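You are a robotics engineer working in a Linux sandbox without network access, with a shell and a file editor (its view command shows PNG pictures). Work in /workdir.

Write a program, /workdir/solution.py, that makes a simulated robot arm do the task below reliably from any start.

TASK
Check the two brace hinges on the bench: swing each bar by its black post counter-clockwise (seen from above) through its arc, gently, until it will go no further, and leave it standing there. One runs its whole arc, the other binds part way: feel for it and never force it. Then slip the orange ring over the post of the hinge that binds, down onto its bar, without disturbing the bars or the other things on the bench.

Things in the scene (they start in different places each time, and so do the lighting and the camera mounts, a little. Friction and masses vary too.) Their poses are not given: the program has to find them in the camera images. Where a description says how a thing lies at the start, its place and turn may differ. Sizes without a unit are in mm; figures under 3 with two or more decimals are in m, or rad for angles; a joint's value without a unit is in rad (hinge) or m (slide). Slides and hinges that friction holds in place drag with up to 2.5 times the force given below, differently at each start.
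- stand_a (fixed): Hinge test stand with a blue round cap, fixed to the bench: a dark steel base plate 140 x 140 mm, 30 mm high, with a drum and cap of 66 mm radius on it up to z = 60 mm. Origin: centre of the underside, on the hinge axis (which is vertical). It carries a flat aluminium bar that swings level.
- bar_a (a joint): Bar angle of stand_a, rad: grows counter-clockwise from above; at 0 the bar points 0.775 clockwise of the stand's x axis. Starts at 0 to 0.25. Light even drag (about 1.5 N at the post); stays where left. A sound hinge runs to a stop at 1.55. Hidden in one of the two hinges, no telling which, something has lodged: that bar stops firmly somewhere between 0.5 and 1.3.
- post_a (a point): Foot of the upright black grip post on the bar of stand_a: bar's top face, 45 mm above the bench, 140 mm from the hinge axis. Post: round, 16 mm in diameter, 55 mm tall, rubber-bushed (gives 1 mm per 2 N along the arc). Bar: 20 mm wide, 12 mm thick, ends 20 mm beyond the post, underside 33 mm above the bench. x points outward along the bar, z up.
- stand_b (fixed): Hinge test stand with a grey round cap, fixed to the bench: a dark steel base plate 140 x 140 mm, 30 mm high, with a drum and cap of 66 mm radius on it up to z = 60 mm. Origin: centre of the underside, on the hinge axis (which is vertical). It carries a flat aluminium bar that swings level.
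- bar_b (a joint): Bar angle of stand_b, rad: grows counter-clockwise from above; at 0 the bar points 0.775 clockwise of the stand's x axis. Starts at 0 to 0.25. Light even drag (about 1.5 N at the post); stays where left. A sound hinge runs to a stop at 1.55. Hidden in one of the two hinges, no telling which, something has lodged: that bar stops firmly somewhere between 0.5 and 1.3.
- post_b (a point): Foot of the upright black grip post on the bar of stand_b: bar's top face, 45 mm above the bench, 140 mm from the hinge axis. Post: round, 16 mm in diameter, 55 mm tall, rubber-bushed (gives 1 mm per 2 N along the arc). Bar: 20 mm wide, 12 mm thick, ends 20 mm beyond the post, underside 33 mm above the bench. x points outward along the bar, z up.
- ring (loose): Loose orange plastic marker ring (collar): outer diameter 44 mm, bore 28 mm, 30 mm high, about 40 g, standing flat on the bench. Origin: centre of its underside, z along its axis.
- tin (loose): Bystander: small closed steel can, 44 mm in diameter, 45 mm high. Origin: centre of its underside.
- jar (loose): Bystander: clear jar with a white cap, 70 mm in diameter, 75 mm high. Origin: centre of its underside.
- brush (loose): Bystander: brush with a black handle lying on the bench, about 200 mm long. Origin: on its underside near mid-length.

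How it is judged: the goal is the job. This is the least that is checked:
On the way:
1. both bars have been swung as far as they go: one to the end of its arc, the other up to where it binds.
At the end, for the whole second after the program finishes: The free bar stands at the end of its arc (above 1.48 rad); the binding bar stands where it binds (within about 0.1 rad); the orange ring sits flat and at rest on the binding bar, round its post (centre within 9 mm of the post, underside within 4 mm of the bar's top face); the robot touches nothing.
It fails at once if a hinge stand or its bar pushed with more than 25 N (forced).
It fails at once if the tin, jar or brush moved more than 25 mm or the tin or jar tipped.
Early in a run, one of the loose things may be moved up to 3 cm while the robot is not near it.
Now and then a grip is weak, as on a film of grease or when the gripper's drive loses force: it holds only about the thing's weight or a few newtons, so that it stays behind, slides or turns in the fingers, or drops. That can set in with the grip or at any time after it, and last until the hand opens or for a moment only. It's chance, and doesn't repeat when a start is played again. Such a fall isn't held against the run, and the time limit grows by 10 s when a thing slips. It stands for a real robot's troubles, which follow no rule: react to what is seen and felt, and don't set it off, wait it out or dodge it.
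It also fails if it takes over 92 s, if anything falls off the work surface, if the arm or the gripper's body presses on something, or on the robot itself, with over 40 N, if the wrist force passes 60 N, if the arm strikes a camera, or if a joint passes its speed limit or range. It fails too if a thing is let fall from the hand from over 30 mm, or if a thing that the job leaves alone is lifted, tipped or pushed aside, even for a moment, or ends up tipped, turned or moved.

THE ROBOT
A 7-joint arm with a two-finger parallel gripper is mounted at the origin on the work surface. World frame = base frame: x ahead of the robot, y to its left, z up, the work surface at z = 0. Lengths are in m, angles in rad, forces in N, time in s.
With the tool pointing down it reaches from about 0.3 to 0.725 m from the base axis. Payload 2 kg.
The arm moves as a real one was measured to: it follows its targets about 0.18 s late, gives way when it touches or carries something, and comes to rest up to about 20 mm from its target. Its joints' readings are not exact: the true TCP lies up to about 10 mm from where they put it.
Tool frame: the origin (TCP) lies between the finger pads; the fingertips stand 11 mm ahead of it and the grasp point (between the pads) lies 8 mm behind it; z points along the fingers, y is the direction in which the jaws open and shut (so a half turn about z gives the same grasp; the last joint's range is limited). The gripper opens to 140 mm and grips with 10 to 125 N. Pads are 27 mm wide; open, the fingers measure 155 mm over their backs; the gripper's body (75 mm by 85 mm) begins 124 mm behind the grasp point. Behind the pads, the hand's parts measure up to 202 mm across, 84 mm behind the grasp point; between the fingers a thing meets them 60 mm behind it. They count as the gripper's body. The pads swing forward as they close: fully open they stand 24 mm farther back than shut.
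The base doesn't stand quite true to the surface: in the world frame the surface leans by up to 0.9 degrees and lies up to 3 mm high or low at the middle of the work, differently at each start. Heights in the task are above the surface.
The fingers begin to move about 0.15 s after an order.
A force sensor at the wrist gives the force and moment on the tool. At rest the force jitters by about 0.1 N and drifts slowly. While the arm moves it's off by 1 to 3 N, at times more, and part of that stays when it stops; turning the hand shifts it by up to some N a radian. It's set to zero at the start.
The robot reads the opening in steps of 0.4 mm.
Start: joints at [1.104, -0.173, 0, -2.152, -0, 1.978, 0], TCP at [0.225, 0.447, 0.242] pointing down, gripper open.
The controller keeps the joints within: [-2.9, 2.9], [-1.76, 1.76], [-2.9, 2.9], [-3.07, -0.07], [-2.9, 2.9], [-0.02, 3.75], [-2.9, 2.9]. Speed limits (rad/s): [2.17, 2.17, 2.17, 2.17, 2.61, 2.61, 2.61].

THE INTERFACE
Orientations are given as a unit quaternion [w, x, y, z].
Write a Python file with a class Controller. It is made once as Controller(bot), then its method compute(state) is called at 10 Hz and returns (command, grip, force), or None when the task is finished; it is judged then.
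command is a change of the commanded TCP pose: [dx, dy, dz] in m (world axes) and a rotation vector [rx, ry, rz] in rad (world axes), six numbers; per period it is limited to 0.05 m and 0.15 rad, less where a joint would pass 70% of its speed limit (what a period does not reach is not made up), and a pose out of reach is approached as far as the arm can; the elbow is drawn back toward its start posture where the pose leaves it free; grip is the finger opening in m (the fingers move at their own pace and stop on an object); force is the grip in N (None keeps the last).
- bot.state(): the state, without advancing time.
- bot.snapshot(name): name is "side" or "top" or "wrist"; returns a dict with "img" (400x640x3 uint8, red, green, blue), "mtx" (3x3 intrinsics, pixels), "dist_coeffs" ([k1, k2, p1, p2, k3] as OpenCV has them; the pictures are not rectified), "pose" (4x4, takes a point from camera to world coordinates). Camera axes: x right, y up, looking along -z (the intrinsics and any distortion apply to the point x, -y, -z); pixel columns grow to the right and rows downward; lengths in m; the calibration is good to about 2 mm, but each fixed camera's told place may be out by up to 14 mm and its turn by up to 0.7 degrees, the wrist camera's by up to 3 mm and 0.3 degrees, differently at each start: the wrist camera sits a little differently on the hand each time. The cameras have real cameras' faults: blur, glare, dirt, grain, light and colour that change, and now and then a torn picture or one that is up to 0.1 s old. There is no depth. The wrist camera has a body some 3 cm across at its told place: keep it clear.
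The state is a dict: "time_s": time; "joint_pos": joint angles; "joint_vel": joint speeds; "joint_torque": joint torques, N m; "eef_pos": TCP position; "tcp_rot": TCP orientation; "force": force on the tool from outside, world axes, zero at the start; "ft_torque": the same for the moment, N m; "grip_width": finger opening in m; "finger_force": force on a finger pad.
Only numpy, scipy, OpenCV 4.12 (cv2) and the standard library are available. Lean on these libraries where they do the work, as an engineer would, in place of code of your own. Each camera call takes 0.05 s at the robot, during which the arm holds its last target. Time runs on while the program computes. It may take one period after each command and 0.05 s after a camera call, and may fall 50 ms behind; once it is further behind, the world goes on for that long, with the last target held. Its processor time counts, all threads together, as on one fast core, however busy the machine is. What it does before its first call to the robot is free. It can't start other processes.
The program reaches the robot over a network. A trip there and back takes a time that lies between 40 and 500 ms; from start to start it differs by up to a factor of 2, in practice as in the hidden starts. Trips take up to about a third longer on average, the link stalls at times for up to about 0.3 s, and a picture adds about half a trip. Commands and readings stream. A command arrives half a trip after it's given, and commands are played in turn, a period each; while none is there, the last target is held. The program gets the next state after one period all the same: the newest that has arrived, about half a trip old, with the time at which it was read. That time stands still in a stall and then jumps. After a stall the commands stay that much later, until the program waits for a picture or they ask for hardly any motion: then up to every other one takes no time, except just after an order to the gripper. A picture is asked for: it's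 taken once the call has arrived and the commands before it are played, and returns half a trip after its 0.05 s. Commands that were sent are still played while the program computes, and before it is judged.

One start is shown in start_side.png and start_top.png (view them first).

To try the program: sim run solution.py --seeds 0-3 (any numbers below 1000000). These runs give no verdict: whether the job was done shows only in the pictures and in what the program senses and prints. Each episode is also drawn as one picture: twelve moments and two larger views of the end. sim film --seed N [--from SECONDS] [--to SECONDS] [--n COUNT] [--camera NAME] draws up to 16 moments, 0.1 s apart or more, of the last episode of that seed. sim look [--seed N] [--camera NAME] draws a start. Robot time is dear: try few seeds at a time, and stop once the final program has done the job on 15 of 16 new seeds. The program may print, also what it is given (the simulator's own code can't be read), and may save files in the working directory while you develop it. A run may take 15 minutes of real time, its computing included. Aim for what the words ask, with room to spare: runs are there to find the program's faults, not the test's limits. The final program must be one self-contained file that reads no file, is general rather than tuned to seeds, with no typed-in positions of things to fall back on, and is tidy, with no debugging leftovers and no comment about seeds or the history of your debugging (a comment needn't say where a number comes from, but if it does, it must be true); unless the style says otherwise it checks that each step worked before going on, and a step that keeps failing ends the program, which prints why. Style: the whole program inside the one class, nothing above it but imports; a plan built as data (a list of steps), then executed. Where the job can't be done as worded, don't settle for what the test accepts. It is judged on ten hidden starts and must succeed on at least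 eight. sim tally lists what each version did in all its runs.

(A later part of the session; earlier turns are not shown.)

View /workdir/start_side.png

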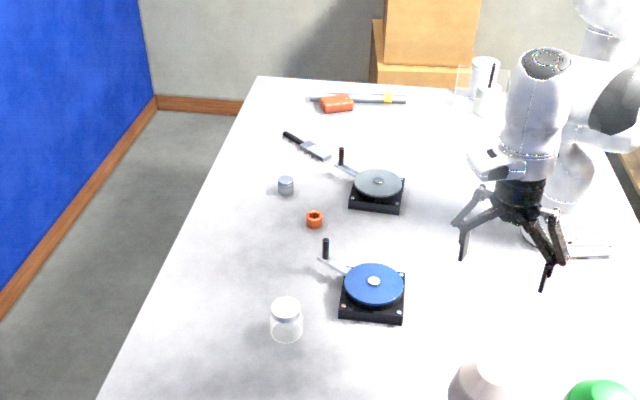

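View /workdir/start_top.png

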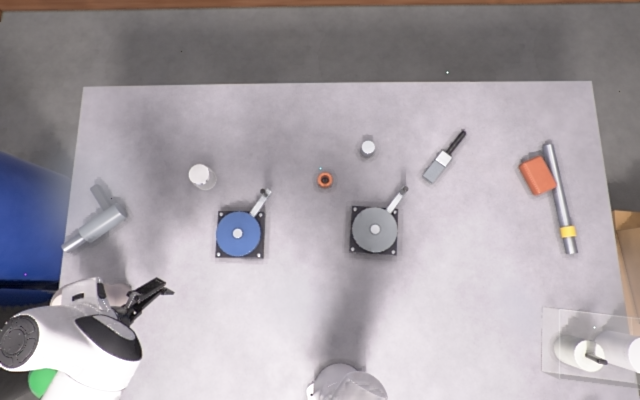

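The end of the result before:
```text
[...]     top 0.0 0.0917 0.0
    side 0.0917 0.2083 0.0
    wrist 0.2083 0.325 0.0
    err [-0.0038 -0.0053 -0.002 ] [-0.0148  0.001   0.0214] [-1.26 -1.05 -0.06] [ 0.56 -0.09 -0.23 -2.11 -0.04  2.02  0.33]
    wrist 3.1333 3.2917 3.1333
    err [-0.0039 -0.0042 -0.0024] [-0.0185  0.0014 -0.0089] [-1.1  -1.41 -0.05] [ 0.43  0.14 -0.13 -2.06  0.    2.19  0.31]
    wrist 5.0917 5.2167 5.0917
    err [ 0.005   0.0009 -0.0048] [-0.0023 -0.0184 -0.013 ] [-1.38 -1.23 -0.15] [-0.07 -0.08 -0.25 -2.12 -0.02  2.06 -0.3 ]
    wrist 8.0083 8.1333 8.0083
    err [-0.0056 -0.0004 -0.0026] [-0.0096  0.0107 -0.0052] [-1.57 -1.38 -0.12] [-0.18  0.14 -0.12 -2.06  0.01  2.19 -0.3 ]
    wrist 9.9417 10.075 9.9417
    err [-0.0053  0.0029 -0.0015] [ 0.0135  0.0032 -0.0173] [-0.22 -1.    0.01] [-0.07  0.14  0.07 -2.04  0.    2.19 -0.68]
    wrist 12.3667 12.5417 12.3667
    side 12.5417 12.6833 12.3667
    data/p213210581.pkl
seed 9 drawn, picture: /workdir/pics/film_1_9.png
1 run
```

```bash
cd /workdir; cat > v.py <<'E'
import pickle,cv2,numpy as np,sys
from scipy.spatial.transform import Rotation as R
np.set_printoptions(precision=4,suppress=True,linewidth=160)
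log,pics=pickle.load(open(sys.argv[1],'rb'))
for p in pics:
    print(p['name'],p['mtx'].ravel()[[0,4,2,5]],p['dist_coeffs'])
    T=np.eye(4);T[:3,:3]=R.from_quat(np.roll(p['st']['tcp_rot'],-1)).as_matrix();T[:3,3]=p['st']['eef_pos']
    print((np.linalg.inv(T)@p['pose'] if p['name']=='wrist' else p['pose'])[:3])
a=[p['img'][...,::-1] for p in pics]
cv2.imwrite('m.png',np.vstack([np.hstack(a[i:i+3]) for i in (0,3,6)]))
for st,c,p in log[:80]: print(round(st['time_s'],2),p,st['eef_pos']-p,st['force'],round(st['grip_width'],4))
E
python3 v.py data/p213210581.pkl
```

View /workdir/m.png

```text
top [390.05 389.66 321.43 200.47] [-0.0533  0.0613  0.0001  0.0002 -0.0203]
[[-0.0479  0.9746 -0.2188  0.3129]
 [-0.9989 -0.0464  0.0119  0.0611]
 [ 0.0015  0.2192  0.9757  1.2007]]
side [600.9 600.9 331.6 211.7] [0.0297 0.     0.     0.     0.    ]
[[-0.9937  0.0925 -0.0637  0.4713]
 [-0.1064 -0.5948  0.7968  1.2938]
 [ 0.0358  0.7985  0.6009  0.9719]]
wrist [278.1111 282.0556 319.5    199.5   ] [-0.0428 -0.001   0.      0.      0.    ]
[[ 0.0008 -0.9801 -0.1987 -0.0657]
 [-1.     -0.001   0.001  -0.0224]
 [-0.0012  0.1987 -0.9801 -0.2132]]
wrist [278.1111 282.0556 319.5    199.5   ] [-0.0428 -0.001   0.      0.      0.    ]
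[[-0.0003 -0.9801 -0.1985 -0.0658]
 [-1.      0.0001  0.0013 -0.0225]
 [-0.0012  0.1985 -0.9801 -0.2131]]
wrist [278.1111 282.0556 319.5    199.5   ] [-0.0428 -0.001   0.      0.      0.    ]
[[ 0.0008 -0.98   -0.1989 -0.0657]
 [-1.     -0.0009  0.0006 -0.0224]
 [-0.0008  0.1989 -0.98   -0.2132]]
wrist [278.1111 282.0556 319.5    199.5   ] [-0.0428 -0.001   0.      0.      0.    ]
[[ 0.0006 -0.98   -0.1988 -0.0657]
 [-1.     -0.0009  0.0014 -0.0224]
 [-0.0016  0.1988 -0.98   -0.2132]]
wrist [278.1111 282.0556 319.5    199.5   ] [-0.0428 -0.001   0.      0.      0.    ]
[[ 0.0008 -0.9801 -0.1987 -0.0657]
 [-1.     -0.001   0.0006 -0.0223]
 [-0.0008  0.1987 -0.9801 -0.2133]]
wrist [278.1111 282.0556 319.5    199.5   ] [-0.0428 -0.001   0.      0.      0.    ]
[[ 0.0008 -0.98   -0.1989 -0.0656]
 [-1.     -0.0011  0.0012 -0.0225]
 [-0.0014  0.1989 -0.98   -0.2132]]
side [600.9 600.9 331.6 211.7] [0.0297 0.     0.     0.     0.    ]
[[-0.9937  0.0925 -0.0637  0.4713]
 [-0.1064 -0.5948  0.7968  1.2938]
 [ 0.0358  0.7985  0.6009  0.9719]]
0.0 [0.2269 0.4442 0.2388] [-0.002   0.002   0.0001] [0. 0. 0.] 0.1399
0.43 [0.2326 0.4385 0.2384] [-0.0077  0.0077  0.0005] [ 0.0475 -0.1451 -0.0527] 0.1399
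0.53 [0.2416 0.4295 0.2378] [-0.0167  0.0168  0.0011] [-0.3023 -0.0905 -0.1889] 0.1399
0.63 [0.2535 0.4175 0.237 ] [-0.0273  0.0281  0.002 ] [-1.1911  0.7888 -0.138 ] 0.1156
0.72 [0.2679 0.4031 0.236 ] [-0.0376  0.0401  0.0027] [-1.5444  0.5336 -0.5128] 0.0925
0.82 [0.2843 0.3866 0.2349] [-0.0453  0.0507  0.0025] [-0.3176  1.1565  0.4927] 0.0678
0.93 [0.3024 0.3684 0.2336] [-0.0521  0.0598  0.0019] [ 0.4505  1.1839 -0.7492] 0.0427
1.02 [0.3217 0.349  0.2323] [-0.0593  0.0682  0.0016] [-0.4224  1.0045 -0.1106] 0.0176
1.13 [0.3419 0.3288 0.2309] [-0.0634  0.0726  0.0018] [ 0.4166  0.2993 -0.5281] 0.0
1.23 [0.3624 0.3081 0.2295] [-0.0666  0.0752  0.0025] [-0.9857  0.8548 -1.8352] 0.0
1.33 [0.383  0.2875 0.2281] [-0.0681  0.0755  0.0034] [ 1.0537  0.6653 -0.337 ] 0.0
1.43 [0.4032 0.2672 0.2267] [-0.0682  0.0746  0.004 ] [-1.54   -0.024  -0.0699] 0.0
1.52 [0.4225 0.2478 0.2253] [-0.0706  0.076   0.0045] [ 1.7246 -0.2634 -0.6924] 0.0
1.62 [0.4406 0.2297 0.2241] [-0.0673  0.0707  0.0048] [-0.8837 -1.7881  0.484 ] 0.0
1.73 [0.457  0.2132 0.223 ] [-0.0637  0.0637  0.0056] [-0.2697 -2.3657 -0.198 ] 0.0
1.82 [0.4714 0.1987 0.222 ] [-0.0625  0.0589  0.0054] [-0.6636 -2.9085  1.0117] 0.0
1.93 [0.4833 0.1868 0.2212] [-0.0574  0.0492  0.0038] [-0.1525 -2.7435 -1.0576] 0.0
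2.03 [0.4923 0.1777 0.2205] [-0.0512  0.04    0.0026] [-0.6663 -2.2114  0.5138] 0.0
2.12 [0.498  0.172  0.2201] [-0.0434  0.031   0.0019] [-0.8695 -0.0187 -0.8743] 0.0
2.23 [0.5  0.17 0.22] [-0.031   0.018   0.0009] [-0.1803 -0.56    1.548 ] 0.0
2.33 [0.5  0.17 0.22] [-0.02    0.007  -0.0001] [-0.6127 -2.1308 -0.3117] 0.0
2.43 [0.5  0.17 0.22] [-0.0117 -0.0008 -0.0011] [-0.8446 -0.5871 -0.2124] 0.0
2.53 [0.5  0.17 0.22] [-0.0066 -0.0054 -0.002 ] [-0.7921 -1.5248  0.2972] 0.0
2.62 [0.5  0.17 0.22] [-0.0043 -0.0069 -0.0025] [-0.9183 -1.7416 -0.0818] 0.0
2.73 [0.5  0.17 0.22] [-0.0037 -0.0066 -0.0026] [-1.0499 -0.9074  0.0435] 0.0
2.83 [0.5  0.17 0.22] [-0.0038 -0.0057 -0.0024] [-1.9135 -1.2199 -0.1086] 0.0
2.88 [0.5  0.17 0.22] [-0.0039 -0.0054 -0.0023] [-1.2644 -0.8012  0.0489] 0.0
3.02 [0.5  0.17 0.22] [-0.0039 -0.0051 -0.0021] [-1.2541 -0.9961  0.0797] 0.0
3.13 [0.5014 0.17   0.2178] [-0.0052 -0.0053  0.0002] [-1.2649 -1.0503 -0.0627] 0.0
3.39 [0.5052 0.17   0.2117] [-0.0089 -0.0055  0.0065] [-1.064  -1.1935 -0.2005] 0.0
3.49 [0.5108 0.17   0.2027] [-0.0146 -0.0055  0.0153] [-1.5042 -1.128  -0.1525] 0.0
3.58 [0.5176 0.17   0.1918] [-0.021  -0.0055  0.0254] [-1.3192 -0.9709 -0.0111] 0.0
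3.67 [0.525 0.17  0.18 ] [-0.0262 -0.0053  0.0345] [-1.9193 -1.5788  0.6017] 0.0
3.79 [0.5324 0.17   0.1682] [-0.0286 -0.0052  0.0388] [-1.6172 -2.1143  0.3057] 0.0
3.88 [0.5392 0.17   0.1573] [-0.0309 -0.0052  0.0416] [-1.4702 -1.7354  1.2569] 0.0
3.99 [0.5448 0.17   0.1483] [-0.0292 -0.0053  0.0368] [-0.5398 -1.0398 -0.2078] 0.0
4.08 [0.5486 0.17   0.1422] [-0.0273 -0.0054  0.0324] [-1.303  -1.0009 -0.5541] 0.0
4.17 [0.55 0.17 0.14] [-0.0218 -0.0055  0.0224] [-1.2512 -0.6353  1.0274] 0.0
4.29 [0.55 0.17 0.14] [-0.0147 -0.0058  0.0099] [-1.5812 -0.5596 -0.1755] 0.0
4.39 [0.55 0.17 0.14] [-0.0099 -0.0061  0.0019] [-1.0753 -1.4614 -0.5213] 0.0
4.48 [0.55 0.17 0.14] [-0.0072 -0.0062 -0.0024] [-1.1732 -0.7788 -0.5668] 0.0
4.58 [0.55 0.17 0.14] [-0.0057 -0.0059 -0.004 ] [-1.2118 -1.1429 -0.3194] 0.0
4.68 [0.55 0.17 0.14] [-0.0049 -0.0053 -0.0034] [-1.4029 -1.4987  0.3203] 0.0
4.79 [0.55 0.17 0.14] [-0.0041 -0.0047 -0.0026] [-1.1379 -1.606   0.3624] 0.0
4.88 [0.55 0.17 0.14] [-0.0038 -0.0044 -0.0024] [-1.3983 -1.3007  0.2591] 0.0
4.98 [0.55 0.17 0.14] [-0.0038 -0.0043 -0.0024] [-1.3675 -1.5471 -0.0139] 0.0
5.09 [0.5496 0.1675 0.1406] [-0.0035 -0.0017 -0.003 ] [-1.1049 -1.4089 -0.0504] 0.0
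5.32 [0.5486 0.1605 0.1422] [-0.0026  0.0055 -0.0048] [-1.3885 -1.4687  0.0945] 0.0
5.42 [0.547  0.1493 0.1449] [-0.0009  0.0165 -0.0074] [-1.2265 -1.1141  0.1928] 0.0
5.51 [0.5448 0.1346 0.1483] [ 0.0015  0.0303 -0.0109] [-1.8396 -0.5294  0.2618] 0.0
5.62 [0.5422 0.1169 0.1525] [ 0.0054  0.044  -0.015 ] [-1.2433 -0.6186 -0.2256] 0.0
5.72 [0.5392 0.0966 0.1573] [ 0.0108  0.0565 -0.0191] [-0.9436 -2.1897 -0.6962] 0.0
5.81 [0.5359 0.0742 0.1625] [ 0.0171  0.0683 -0.0222] [-1.2176 -0.2645 -0.5246] 0.0
5.91 [0.5324 0.0503 0.1682] [ 0.0225  0.0765 -0.0244] [-1.5649 -0.3045 -0.2027] 0.0
6.02 [0.5287 0.0254 0.174 ] [ 0.0264  0.0802 -0.0255] [ 0.3083 -0.1237 -0.4158] 0.0
6.12 [0.525 0.    0.18 ] [ 0.0283  0.0832 -0.0261] [-1.1874 -1.4388 -0.9857] 0.0
6.21 [ 0.5213 -0.0254  0.186 ] [ 0.0289  0.0866 -0.0264] [-1.3742  0.0913 -1.5432] 0.0
6.31 [ 0.5176 -0.0503  0.1918] [ 0.0284  0.0867 -0.0257] [-1.0352 -0.3812  0.5581] 0.0
6.41 [ 0.5141 -0.0742  0.1975] [ 0.0275  0.0847 -0.0247] [-2.2421 -0.6327 -1.6559] 0.0
6.51 [ 0.5108 -0.0966  0.2027] [ 0.0263  0.081  -0.0234] [ 1.5114  0.4661 -0.3317] 0.0
6.61 [ 0.5078 -0.1169  0.2075] [ 0.0248  0.0757 -0.0219] [-1.0307 -0.7098 -1.6201] 0.0
6.72 [ 0.5052 -0.1346  0.2117] [ 0.0223  0.0669 -0.02  ] [-1.0929 -1.9824  0.463 ] 0.0
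6.82 [ 0.503  -0.1493  0.2151] [ 0.0194  0.0588 -0.0191] [-0.1835 -0.6903  0.3927] 0.0
6.92 [ 0.5014 -0.1605  0.2178] [ 0.0157  0.0495 -0.0181] [-1.2091 -1.5634  0.0515] 0.0
7.02 [ 0.5004 -0.1675  0.2194] [ 0.0122  0.0385 -0.0163] [-1.7576 -1.232  -0.0775] 0.0
7.11 [ 0.5  -0.17  0.22] [ 0.0097  0.0269 -0.0135] [-0.925  -2.3317 -1.4758] 0.0
7.21 [ 0.5  -0.17  0.22] [ 0.0074  0.0146 -0.0101] [-0.85   -2.6182  0.2377] 0.0
7.31 [ 0.5  -0.17  0.22] [ 0.0059  0.006  -0.0073] [-1.9659 -2.6242 -0.0894] 0.0
7.41 [ 0.5  -0.17  0.22] [ 0.005   0.0011 -0.0057] [-1.6233 -1.9181  0.2556] 0.0
7.51 [ 0.5  -0.17  0.22] [ 0.0047 -0.0005 -0.0052] [-1.6899 -1.6142 -0.1722] 0.0
7.62 [ 0.5  -0.17  0.22] [ 0.0048  0.0002 -0.0051] [-1.6865 -1.1978 -0.0914] 0.0
7.71 [ 0.5  -0.17  0.22] [ 0.005   0.001  -0.0051] [-1.313  -0.8983 -0.1856] 0.0
7.81 [ 0.5  -0.17  0.22] [ 0.0051  0.0014 -0.005 ] [-1.5547 -1.4048 -0.2928] 0.0
7.91 [ 0.5  -0.17  0.22] [ 0.0051  0.0013 -0.0049] [-1.546  -1.2315 -0.4682] 0.0
8.01 [ 0.5014 -0.17    0.2178] [ 0.0036  0.0009 -0.0026] [-1.3826 -1.2302 -0.1455] 0.0
8.25 [ 0.5052 -0.17    0.2117] [-0.0004  0.0004  0.0037] [-1.503  -1.4424 -0.0604] 0.0
8.35 [ 0.5108 -0.17    0.2027] [-0.006   0.0004  0.0127] [-1.7639 -1.5149 -0.173 ] 0.0008
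8.44 [ 0.5176 -0.17    0.1918] [-0.0128  0.0006  0.0232] [-1.6588 -1.6245 -0.2334] 0.0223
8.54 [ 0.525 -0.17   0.18 ] [-0.0207  0.0011  0.0325] [-2.1045 -2.3382  1.5136] 0.0474
8.65 [ 0.5324 -0.17    0.1682] [-0.0282  0.0018  0.0377] [-2.3633 -0.7083  0.0332] 0.0651
```

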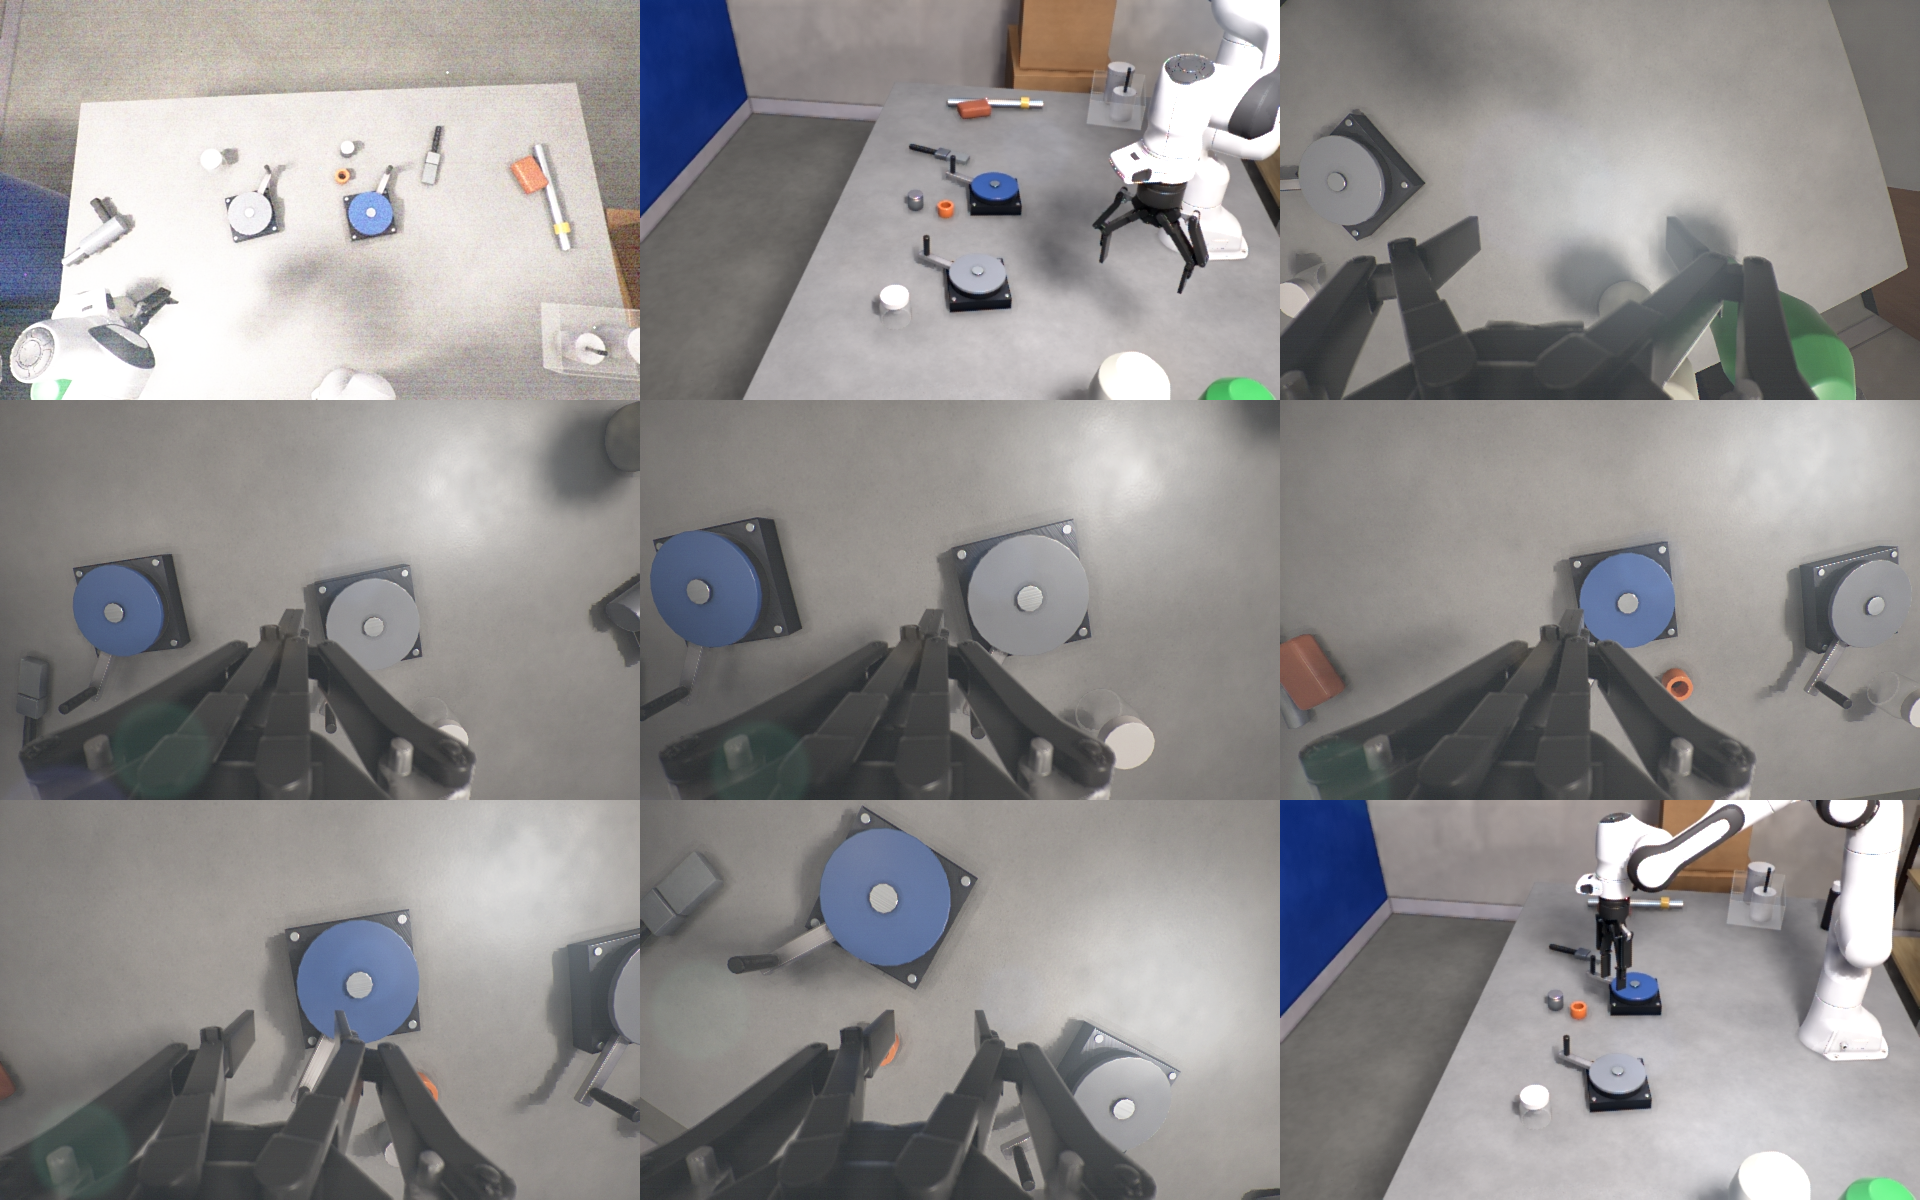

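```bash
cd /workdir; python3 -c "
import pickle,cv2,numpy as np
log,pics=pickle.load(open('data/p213210581.pkl','rb'))
a=cv2.resize(pics[7]['img'][0:240,70:370,::-1],None,fx=3,fy=3,interpolation=cv2.INTER_CUBIC)
b=cv2.resize(pics[5]['img'][110:350,340:640,::-1],None,fx=3,fy=3,interpolation=cv2.INTER_CUBIC)
c=cv2.resize(pics[8]['img'][50:230,240:465,::-1],None,fx=4,fy=4,interpolation=cv2.INTER_CUBIC)
d=cv2.resize(pics[1]['img'][130:310,400:625,::-1],None,fx=4,fy=4,interpolation=cv2.INTER_CUBIC)
cv2.imwrite('m.png',np.vstack([np.hstack([a,b]),np.hstack([c,d])]))"
```

View /workdir/m.png

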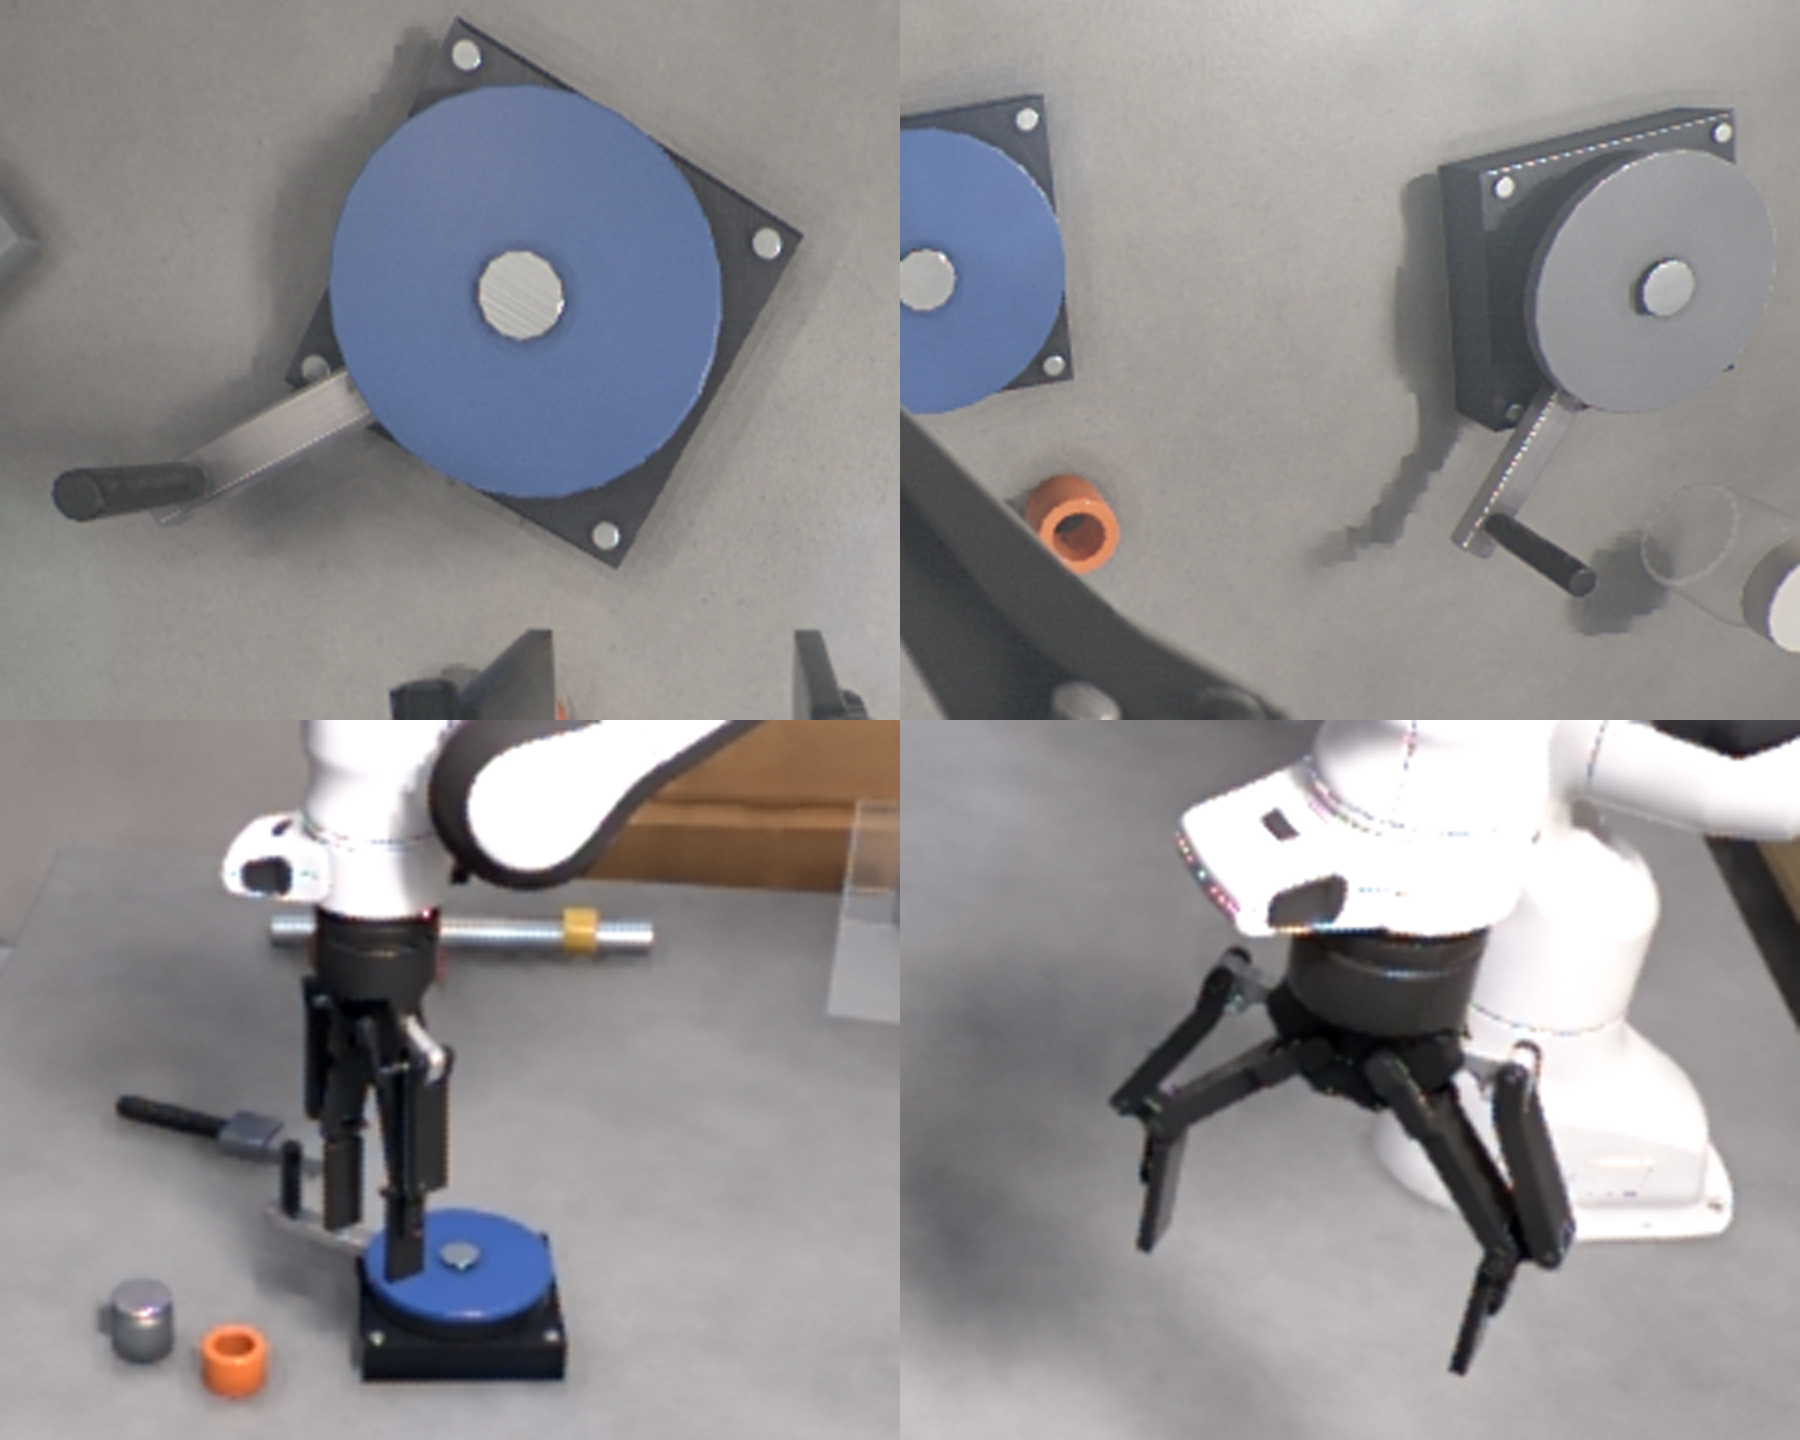

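```bash
cd /workdir; cat > vision.txt <<'E'
    # ------------------------------------------------------------------ vision

    @staticmethod
    def project(pic, points):
        """Pixels of world points (any leading shape)."""
        pose, mtx = pic["pose"], pic["mtx"]
        k1, k2, p1, p2, k3 = np.ravel(pic["dist_coeffs"])
        cam = (points - pose[:3, 3]) @ pose[:3, :3]
        x, y = -cam[..., 0] / cam[..., 2], cam[..., 1] / cam[..., 2]
        r2 = np.minimum(x * x + y * y, 2.0)
        gain = 1 + r2 * (k1 + r2 * (k2 + r2 * k3))
        u = x * gain + 2 * p1 * x * y + p2 * (r2 + 2 * x * x)
        v = y * gain + 2 * p2 * x * y + p1 * (r2 + 2 * y * y)
        return np.stack([mtx[0, 0] * u + mtx[0, 2], mtx[1, 1] * v + mtx[1, 2]], -1)

    @staticmethod
    def on_plane(pic, pixel, z):
        """The world point at height z that a pixel shows."""
        x, y = cv2.undistortPoints(np.array([[pixel]], float), pic["mtx"], pic["dist_coeffs"]).ravel()
        ray, eye = pic["pose"][:3, :3] @ [x, -y, -1.0], pic["pose"][:3, 3]
        return eye + ray * (z - eye[2]) / ray[2]

    @staticmethod
    def sample(image, pixels):
        """Image values at pixels of shape (n, m, 2)."""
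        return cv2.remap(image, pixels.astype(np.float32), None, cv2.INTER_LINEAR,
                         borderMode=cv2.BORDER_REPLICATE)

    @staticmethod
    def add_channels(pic):
        """Add two channels that depend little on the light: darkness and orangeness."""
        rgb = cv2.GaussianBlur(cv2.medianBlur(pic["img"], 3).astype(np.float32), (0, 0), 0.7)
        level = np.median(rgb[:220:4, 120:520:4].reshape(-1, 3), axis=0) + 1.0
        rgb = rgb / level.astype(np.float32)
        red, green, blue = cv2.split(rgb)
        pic["dark"] = -np.log((red + green + blue) / 3 + 0.15)
        pic["orange"] = (red - np.maximum(green, blue)) / (red + 0.25)
        return pic

    def plan_view(self, pic, channel, xs, ys, z):
        """A channel resampled on a level grid; rows follow xs and columns ys."""
        grid = np.stack([*np.meshgrid(xs, ys, indexing="ij"), np.full((len(xs), len(ys)), z)], -1)
        return self.sample(pic[channel], self.project(pic, grid))

    def cylinder_outline(self, eye, radius, height, count=40):
        """Outline points and normals of an upright cylinder, seen from eye (in its own frame)."""
        turn = np.linspace(0, 2 * np.pi, count, endpoint=False)
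        normals = self.unit(turn)
        near = normals @ eye > radius
        points = normals * radius + np.outer(~near, [0, 0, height])
        distance = np.hypot(*eye[:2])
        steps = int(distance * height / eye[2] / (2 * np.pi * radius / count))
        if steps and distance > radius:
            sides = self.unit(np.arctan2(eye[1], eye[0]) + np.array([-1, 1]) * np.arccos(radius / distance))
            rise = np.outer((np.arange(steps) + 0.5) / steps, [0, 0, height])
            points = np.vstack([points, sides[0] * radius + rise, sides[1] * radius + rise])
            normals = np.vstack([normals, np.repeat(sides, steps, axis=0)])
        return points, normals, np.ones(len(points))

    def stand_outline(self, eye):
        """The base plate's outline near its corners (dark inside) and the rim of the cap (either way)."""
        rim = self.unit(np.linspace(0, 2 * np.pi, 60, endpoint=False))
        points, normals = [rim * self.CAP_RADIUS + [0, 0, self.CAP_Z]], [rim]
        along = np.r_[-np.linspace(0.55, 0.95, 8), np.linspace(0.55, 0.95, 8)]
        for normal in self.unit(np.arange(4) * np.pi / 2):
            z = 0.0 if normal @ eye > self.BASE_HALF else self.BASE_Z
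            edge = normal + np.outer(along, [-normal[1], normal[0], 0])
            points.append(edge * self.BASE_HALF + [0, 0, z])
            normals.append(np.tile(normal, (len(along), 1)))
        return np.vstack(points), np.vstack(normals), np.r_[np.zeros(len(rim)), np.ones(4 * len(along))]

    def fit_outline(self, pic, channel, outline, guess, spread, search, step):
        """Fit a thing's pose (x, y, z, yaw) to the edges in a picture.

        spread is the guess's uncertainty, search the first search range in pixels and step the
        least contrast of an edge. Returns the pose and the share of the outline that was found.
        """
        image, guess = pic[channel], np.array(guess, float)
        eye = Rotation.from_euler("z", -guess[3]).apply(pic["pose"][:3, 3] - guess[:3])
        points, normals, signed = outline(eye)

        def pixels(pose, grown=0.0):
            return self.project(pic, Rotation.from_euler("z", pose[3]).apply(points + grown * normals) + pose[:3])

        start = pixels(guess)
        across = pixels(guess, 0.001) - start
        across /= np.linalg.norm(across, axis=1, keepdims=True)

        def contrast(at):
            drop = self.sample(image, at - 1.5 * across[:, None]) - self.sample(image, at + 1.5 * across[:, None])
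            inside = np.all((at > 2) & (at < np.array(image.shape[::-1]) - 3), axis=-1)
            return np.where(signed[:, None] > 0, drop, np.abs(drop)) * inside

        shifts = np.mgrid[-search:search + 1:1.5, -search:search + 1:1.5].reshape(2, -1).T
        shift = shifts[np.tanh(contrast(start[:, None] + shifts) / (3 * step)).sum(0).argmax()]
        pose, at = guess, start + shift
        for reach in (4.0, 2.5, 2.0):
            offsets = np.arange(-reach, reach + 0.01, 0.25)
            profile = contrast(at[:, None] + offsets[:, None] * across[:, None])
            peak = profile.max(1, keepdims=True)
            crest = np.maximum(profile - 0.8 * peak, 0) + 1e-9
            edges = at + (crest @ offsets / crest.sum(1))[:, None] * across
            found = peak[:, 0] > step

            def misfit(pose):
                return np.sum((pixels(pose) - edges) * across, axis=1)

            def loss(squares):
                """Robust on the edges, plain least squares on the prior."""
                rho = np.array([np.log1p(squares), 1 / (1 + squares), -1 / (1 + squares) ** 2])
                rho[:, -4:] = [squares[-4:], np.ones(4), np.zeros(4)]
                return rho

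            pose = least_squares(lambda p: np.r_[misfit(p)[found], (p - guess) / spread], pose,
                                 loss=loss if reach < 4 else "soft_l1", x_scale=[1, 1, 1, 10], max_nfev=12).x
            at = pixels(pose)
        return pose, np.mean(found & (np.abs(misfit(pose)) < 1.2))

    def find_stands(self, pic):
        """Rough poses of the two stands: four dark plate corners with lighter bench all round."""
        cell = 0.004
        xs, ys = np.arange(0.1, 0.85, cell), np.arange(-0.65, 0.65, cell)
        view = self.plan_view(pic, "dark", xs, ys, self.BASE_Z)
        u, v = np.mgrid[-32:33, -32:33] * cell
        yaws, scores = np.arange(-7, 8) * np.pi / 30, []
        for yaw in yaws:
            a, b = u * np.cos(yaw) + v * np.sin(yaw), v * np.cos(yaw) - u * np.sin(yaw)
            square = np.maximum(abs(a), abs(b)) - self.BASE_HALF
            corner = (square < 0) & (np.hypot(a, b) > self.CAP_RADIUS + cell)
            around = (square > cell) & (square < 5 * cell)
            parts = []
            for quarter in (a > 0) & (b > 0), (a > 0) & (b < 0), (a < 0) & (b > 0), (a < 0) & (b < 0):
                inner, outer = corner & quarter, around & quarter
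                parts.append(cv2.filter2D(view, -1, (inner / inner.sum() - outer / outer.sum()).astype(np.float32)))
            scores.append(np.min(parts, axis=0) + np.mean(parts, axis=0))
        best, turn = np.max(scores, axis=0), np.argmax(scores, axis=0)
        best[~self.in_reach(xs[:, None], ys)] = 0
        stands = []
        for _ in range(2):
            i, j = np.unravel_index(best.argmax(), best.shape)
            if best[i, j] > 0.15:
                stands.append(np.array([xs[i], ys[j], 0.0, yaws[turn[i, j]]]))
            best[np.hypot(xs[:, None] - xs[i], ys - ys[j]) < 2 * self.BASE_HALF] = 0
        return stands

    def find_post(self, pic, stand, low, high):
        """The foot of a stand's post, sought between two bar angles, or None."""
        def outline(eye):
            return self.cylinder_outline(eye, self.POST_RADIUS, self.POST_HEIGHT, 24)

        feet, scores = [self.on_arc(stand, angle, self.BAR_Z) for angle in np.arange(low, high, 0.015)], []
        for foot in feet:
            points, normals, _ = outline(pic["pose"][:3, 3] - foot)
            pairs = foot + points + np.array([-0.004, 0.004])[:, None, None] * normals
            inner, outer = self.sample(pic["dark"], self.project(pic, pairs))
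            scores.append(np.mean(np.tanh((inner - outer) / 0.3)))
        pose, share = self.fit_outline(pic, "dark", outline, [*feet[np.argmax(scores)], 0],
                                       [0.01, 0.01, 0.0005, 0.01], 3, 0.08)
        on_circle = abs(np.hypot(*(pose - stand)[:2]) - self.ARC_RADIUS) < 0.006
        return pose[:3] if share > 0.55 and on_circle else None

    def ring_blobs(self, pic, z):
        """Centres of the orange patches that are about as large as the ring would be with its foot at z."""
        mask = cv2.morphologyEx((pic["orange"] > 0.2).astype(np.uint8), cv2.MORPH_CLOSE, np.ones((3, 3)))
        centres = []
        for contour in cv2.findContours(mask, cv2.RETR_EXTERNAL, cv2.CHAIN_APPROX_SIMPLE)[0]:
            pixel, sides, _ = cv2.minAreaRect(contour)
            centre = self.on_plane(pic, pixel, z + self.RING_HEIGHT / 2)
            depth = (pic["pose"][:3, 3] - centre) @ pic["pose"][:3, 2]
            sides = (np.array(sides) + 1) * depth / pic["mtx"][0, 0] / (2 * self.RING_RADIUS)
            if 0.6 < min(sides) < 1.35 and max(sides) < 1.7 and self.in_reach(*centre[:2]):
                centres.append(centre - [0, 0, self.RING_HEIGHT / 2])
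        return centres

    def fit_ring(self, pic, guess, height_spread):
        """The centre of the upright ring's underside, and the share of its outline that was found."""
        pose, share = self.fit_outline(
            pic, "orange", lambda eye: self.cylinder_outline(eye, self.RING_RADIUS, self.RING_HEIGHT),
            [*guess, 0], [0.02, 0.02, height_spread, 0.01], 9, 0.07)
        return pose[:3], share

    # ---------------------------------------------------------------- geometry

    @staticmethod
    def unit(angle):
        """Level unit vector(s) at an angle from the x axis."""
        return np.stack([np.cos(angle), np.sin(angle), np.zeros_like(angle)], -1)

    @staticmethod
    def wrap(angle):
        return (angle + np.pi) % (2 * np.pi) - np.pi

    @staticmethod
    def in_reach(x, y):
        return (np.hypot(x, y) > 0.28) & (np.hypot(x, y) < 0.75) & (x > 0.15)

    def heading(self, stand, angle):
        """World direction of a stand's bar at a bar angle."""
        return stand[3] - self.BAR_ZERO + angle

    def on_arc(self, stand, angle, z):
        """The point of the post's circle at a bar angle and a height above the bench."""
        return stand[:3] + self.ARC_RADIUS * self.unit(self.heading(stand, angle)) + [0, 0, z]

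    def bar_angle(self, stand, point):
        """The bar angle at which the bar would point at a point."""
        return self.wrap(np.arctan2(point[1] - stand[1], point[0] - stand[0]) - self.heading(stand, 0.0))
E
cat > head0.txt <<'E'
import cv2
import numpy as np
from scipy.optimize import least_squares
from scipy.spatial.transform import Rotation


class Controller:
    BASE_HALF, BASE_Z, CAP_RADIUS, CAP_Z = 0.070, 0.030, 0.066, 0.060
    ARC_RADIUS, BAR_Z, BAR_ZERO, BAR_END = 0.140, 0.045, 0.775, 1.55
    POST_RADIUS, POST_HEIGHT = 0.008, 0.055
    RING_RADIUS, RING_HEIGHT = 0.022, 0.030
E
cat head0.txt vision.txt > vis.py
cat > t1.py <<'E'
import pickle,cv2,numpy as np,time
from vis import Controller
np.set_printoptions(precision=4,suppress=True,linewidth=160)
c=Controller()
log,pics=pickle.load(open('data/p213210581.pkl','rb'))
t=time.time();top=c.add_channels(pics[0]);print(time.time()-t)
S=c.find_stands(top);print(S,time.time()-t, c.ring_blobs(top,0))
for k in range(3,8):
    p=c.add_channels(pics[k])
    for s in S:
        t=time.time()
        f,sh=c.fit_outline(p,'dark',c.stand_outline,s,[.03,.03,.01,.1],30,.08);t1=time.time()-t
        po=c.find_post(p,f,-.1,.35)
        print(k,f,round(sh,2),po,None if po is None else (c.bar_angle(f,po),np.hypot(*(po-f[:3])[:2])),round(t1,3),round(time.time()-t,3))
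    print([c.fit_ring(p,r,.003) for r in c.ring_blobs(p,0)])
for i in range(7,18):
    p=dict(top);p['img']=cv2.imread(f'pics/look_{i}.png')[...,::-1].copy();c.add_channels(p)
    S=c.find_stands(p);r=c.ring_blobs(p,0)
    print(i-6,S,r,[(round(c.bar_angle(s,r[0]),2),round(np.hypot(*(r[0]-s[:3])[:2]),3)) for s in S] if r else '')
E
python3 t1.py | sed 's/np.float64//g;s/array//g'
```

```text
0.012428760528564453
[([ 0.524 , -0.102 ,  0.    ,  0.1047]), ([0.544 , 0.262 , 0.    , 0.2094])] 0.21065855026245117 []
3 [ 0.5287 -0.101   0.0038  0.1436] 0.52 None None 0.02 0.03
3 [0.5409 0.26   0.0011 0.2187] 0.56 [0.6699 0.2043 0.046 ] ((0.14875410502874953), (0.14050509782987278)) 0.014 0.024
[]
4 [ 0.5271 -0.0992  0.0024  0.1421] 0.52 None None 0.019 0.03
4 [ 0.5383  0.2614 -0.0022  0.2262] 0.55 None None 0.016 0.025
[]
5 [ 0.522  -0.1096 -0.0015  0.1485] 0.75 None None 0.016 0.026
5 [ 0.5334  0.2564 -0.0116  0.2247] 0.53 [0.6661 0.2037 0.0332] ((0.17240485294392904), (0.14272699506851613)) 0.014 0.023
[(([ 0.6704, -0.0217, -0.0036]), (0.8))]
6 [ 0.5213 -0.1076  0.0003  0.1494] 0.72 None None 0.017 0.028
6 [ 0.5303  0.2535 -0.0072  0.2798] 0.31 [0.6627 0.2047 0.0377] ((0.14174083164708673), (0.14107287796075058)) 0.015 0.024
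[]
7 [ 0.5234 -0.1057 -0.0017  0.1243] 0.64 None None 0.015 0.026
7 [ 0.5338  0.2607 -0.0094  0.2248] 0.36 [0.6676 0.2089 0.0354] ((0.18060656416758203), (0.14353033839420784)) 0.015 0.027
[]
1 [([0.192, 0.646, 0.   , 0.   ]), ([ 0.504 ,  0.286 ,  0.    , -0.2094])] [([ 0.6745,  0.0386, -0.    ])] [((-0.12), (0.776)), ((0.02), (0.3))]
2 [([ 0.424 ,  0.19  ,  0.    , -0.2094]), ([ 0.48  , -0.19  ,  0.    , -0.3142])] [([ 0.5991,  0.0015, -0.    ])] [((0.16), (0.257)), ((2.1), (0.226))]
3 [([0.248, 0.646, 0.   , 0.   ]), ([ 0.496 ,  0.122 ,  0.    , -0.3142])] [([ 0.6748,  0.0465, -0.    ])] [((-0.18), (0.736)), ((0.69), (0.194))]
4 [([ 0.468 ,  0.178 ,  0.    , -0.4189]), ([ 0.384 , -0.222 ,  0.    , -0.3142])] [([ 0.6673,  0.096 , -0.    ])] [((0.8), (0.215)), ((1.93), (0.426))]
5 [([ 0.6   ,  0.242 ,  0.    , -0.2094]), ([ 0.544 , -0.198 ,  0.    , -0.2094])] [([ 0.6757,  0.0473, -0.    ])] [((-0.22), (0.209)), ((2.06), (0.278))]
6 [([ 0.552 ,  0.322 ,  0.    , -0.2094]), ([ 0.32 ,  0.646,  0.   , -0.733])] [([ 0.6587, -0.0494, -0.    ])] [((-0.31), (0.386)), ((0.39), (0.773))]
7 [([ 0.384 , -0.238 ,  0.    , -0.4189]), ([0.48 , 0.162, 0.   , 0.   ])] [([ 0.5466, -0.1262, -0.    ])] [((1.8), (0.197)), ((-0.57), (0.296))]
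8 [([0.408, 0.218, 0.   , 0.   ]), ([0.152, 0.646, 0.   , 0.   ])] [([ 0.6799, -0.0571, -0.    ])] [((-0.02), (0.387)), ((-0.15), (0.879))]
9 [([ 0.524 , -0.102 ,  0.    ,  0.1047]), ([0.192, 0.646, 0.   , 0.   ])] [] 
10 [([ 0.616 ,  0.186 ,  0.    , -0.4189]), ([ 0.344,  0.646,  0.   , -0.733])] [([ 0.6195,  0.0224, -0.    ])] [((-0.36), (0.164)), ((0.35), (0.682))]
11 [([ 0.428 , -0.218 ,  0.    , -0.3142]), ([ 0.46  ,  0.158 ,  0.    , -0.4189])] [([ 0.5908, -0.0716, -0.    ])] [((1.82), (0.219)), ((0.14), (0.264))]
```

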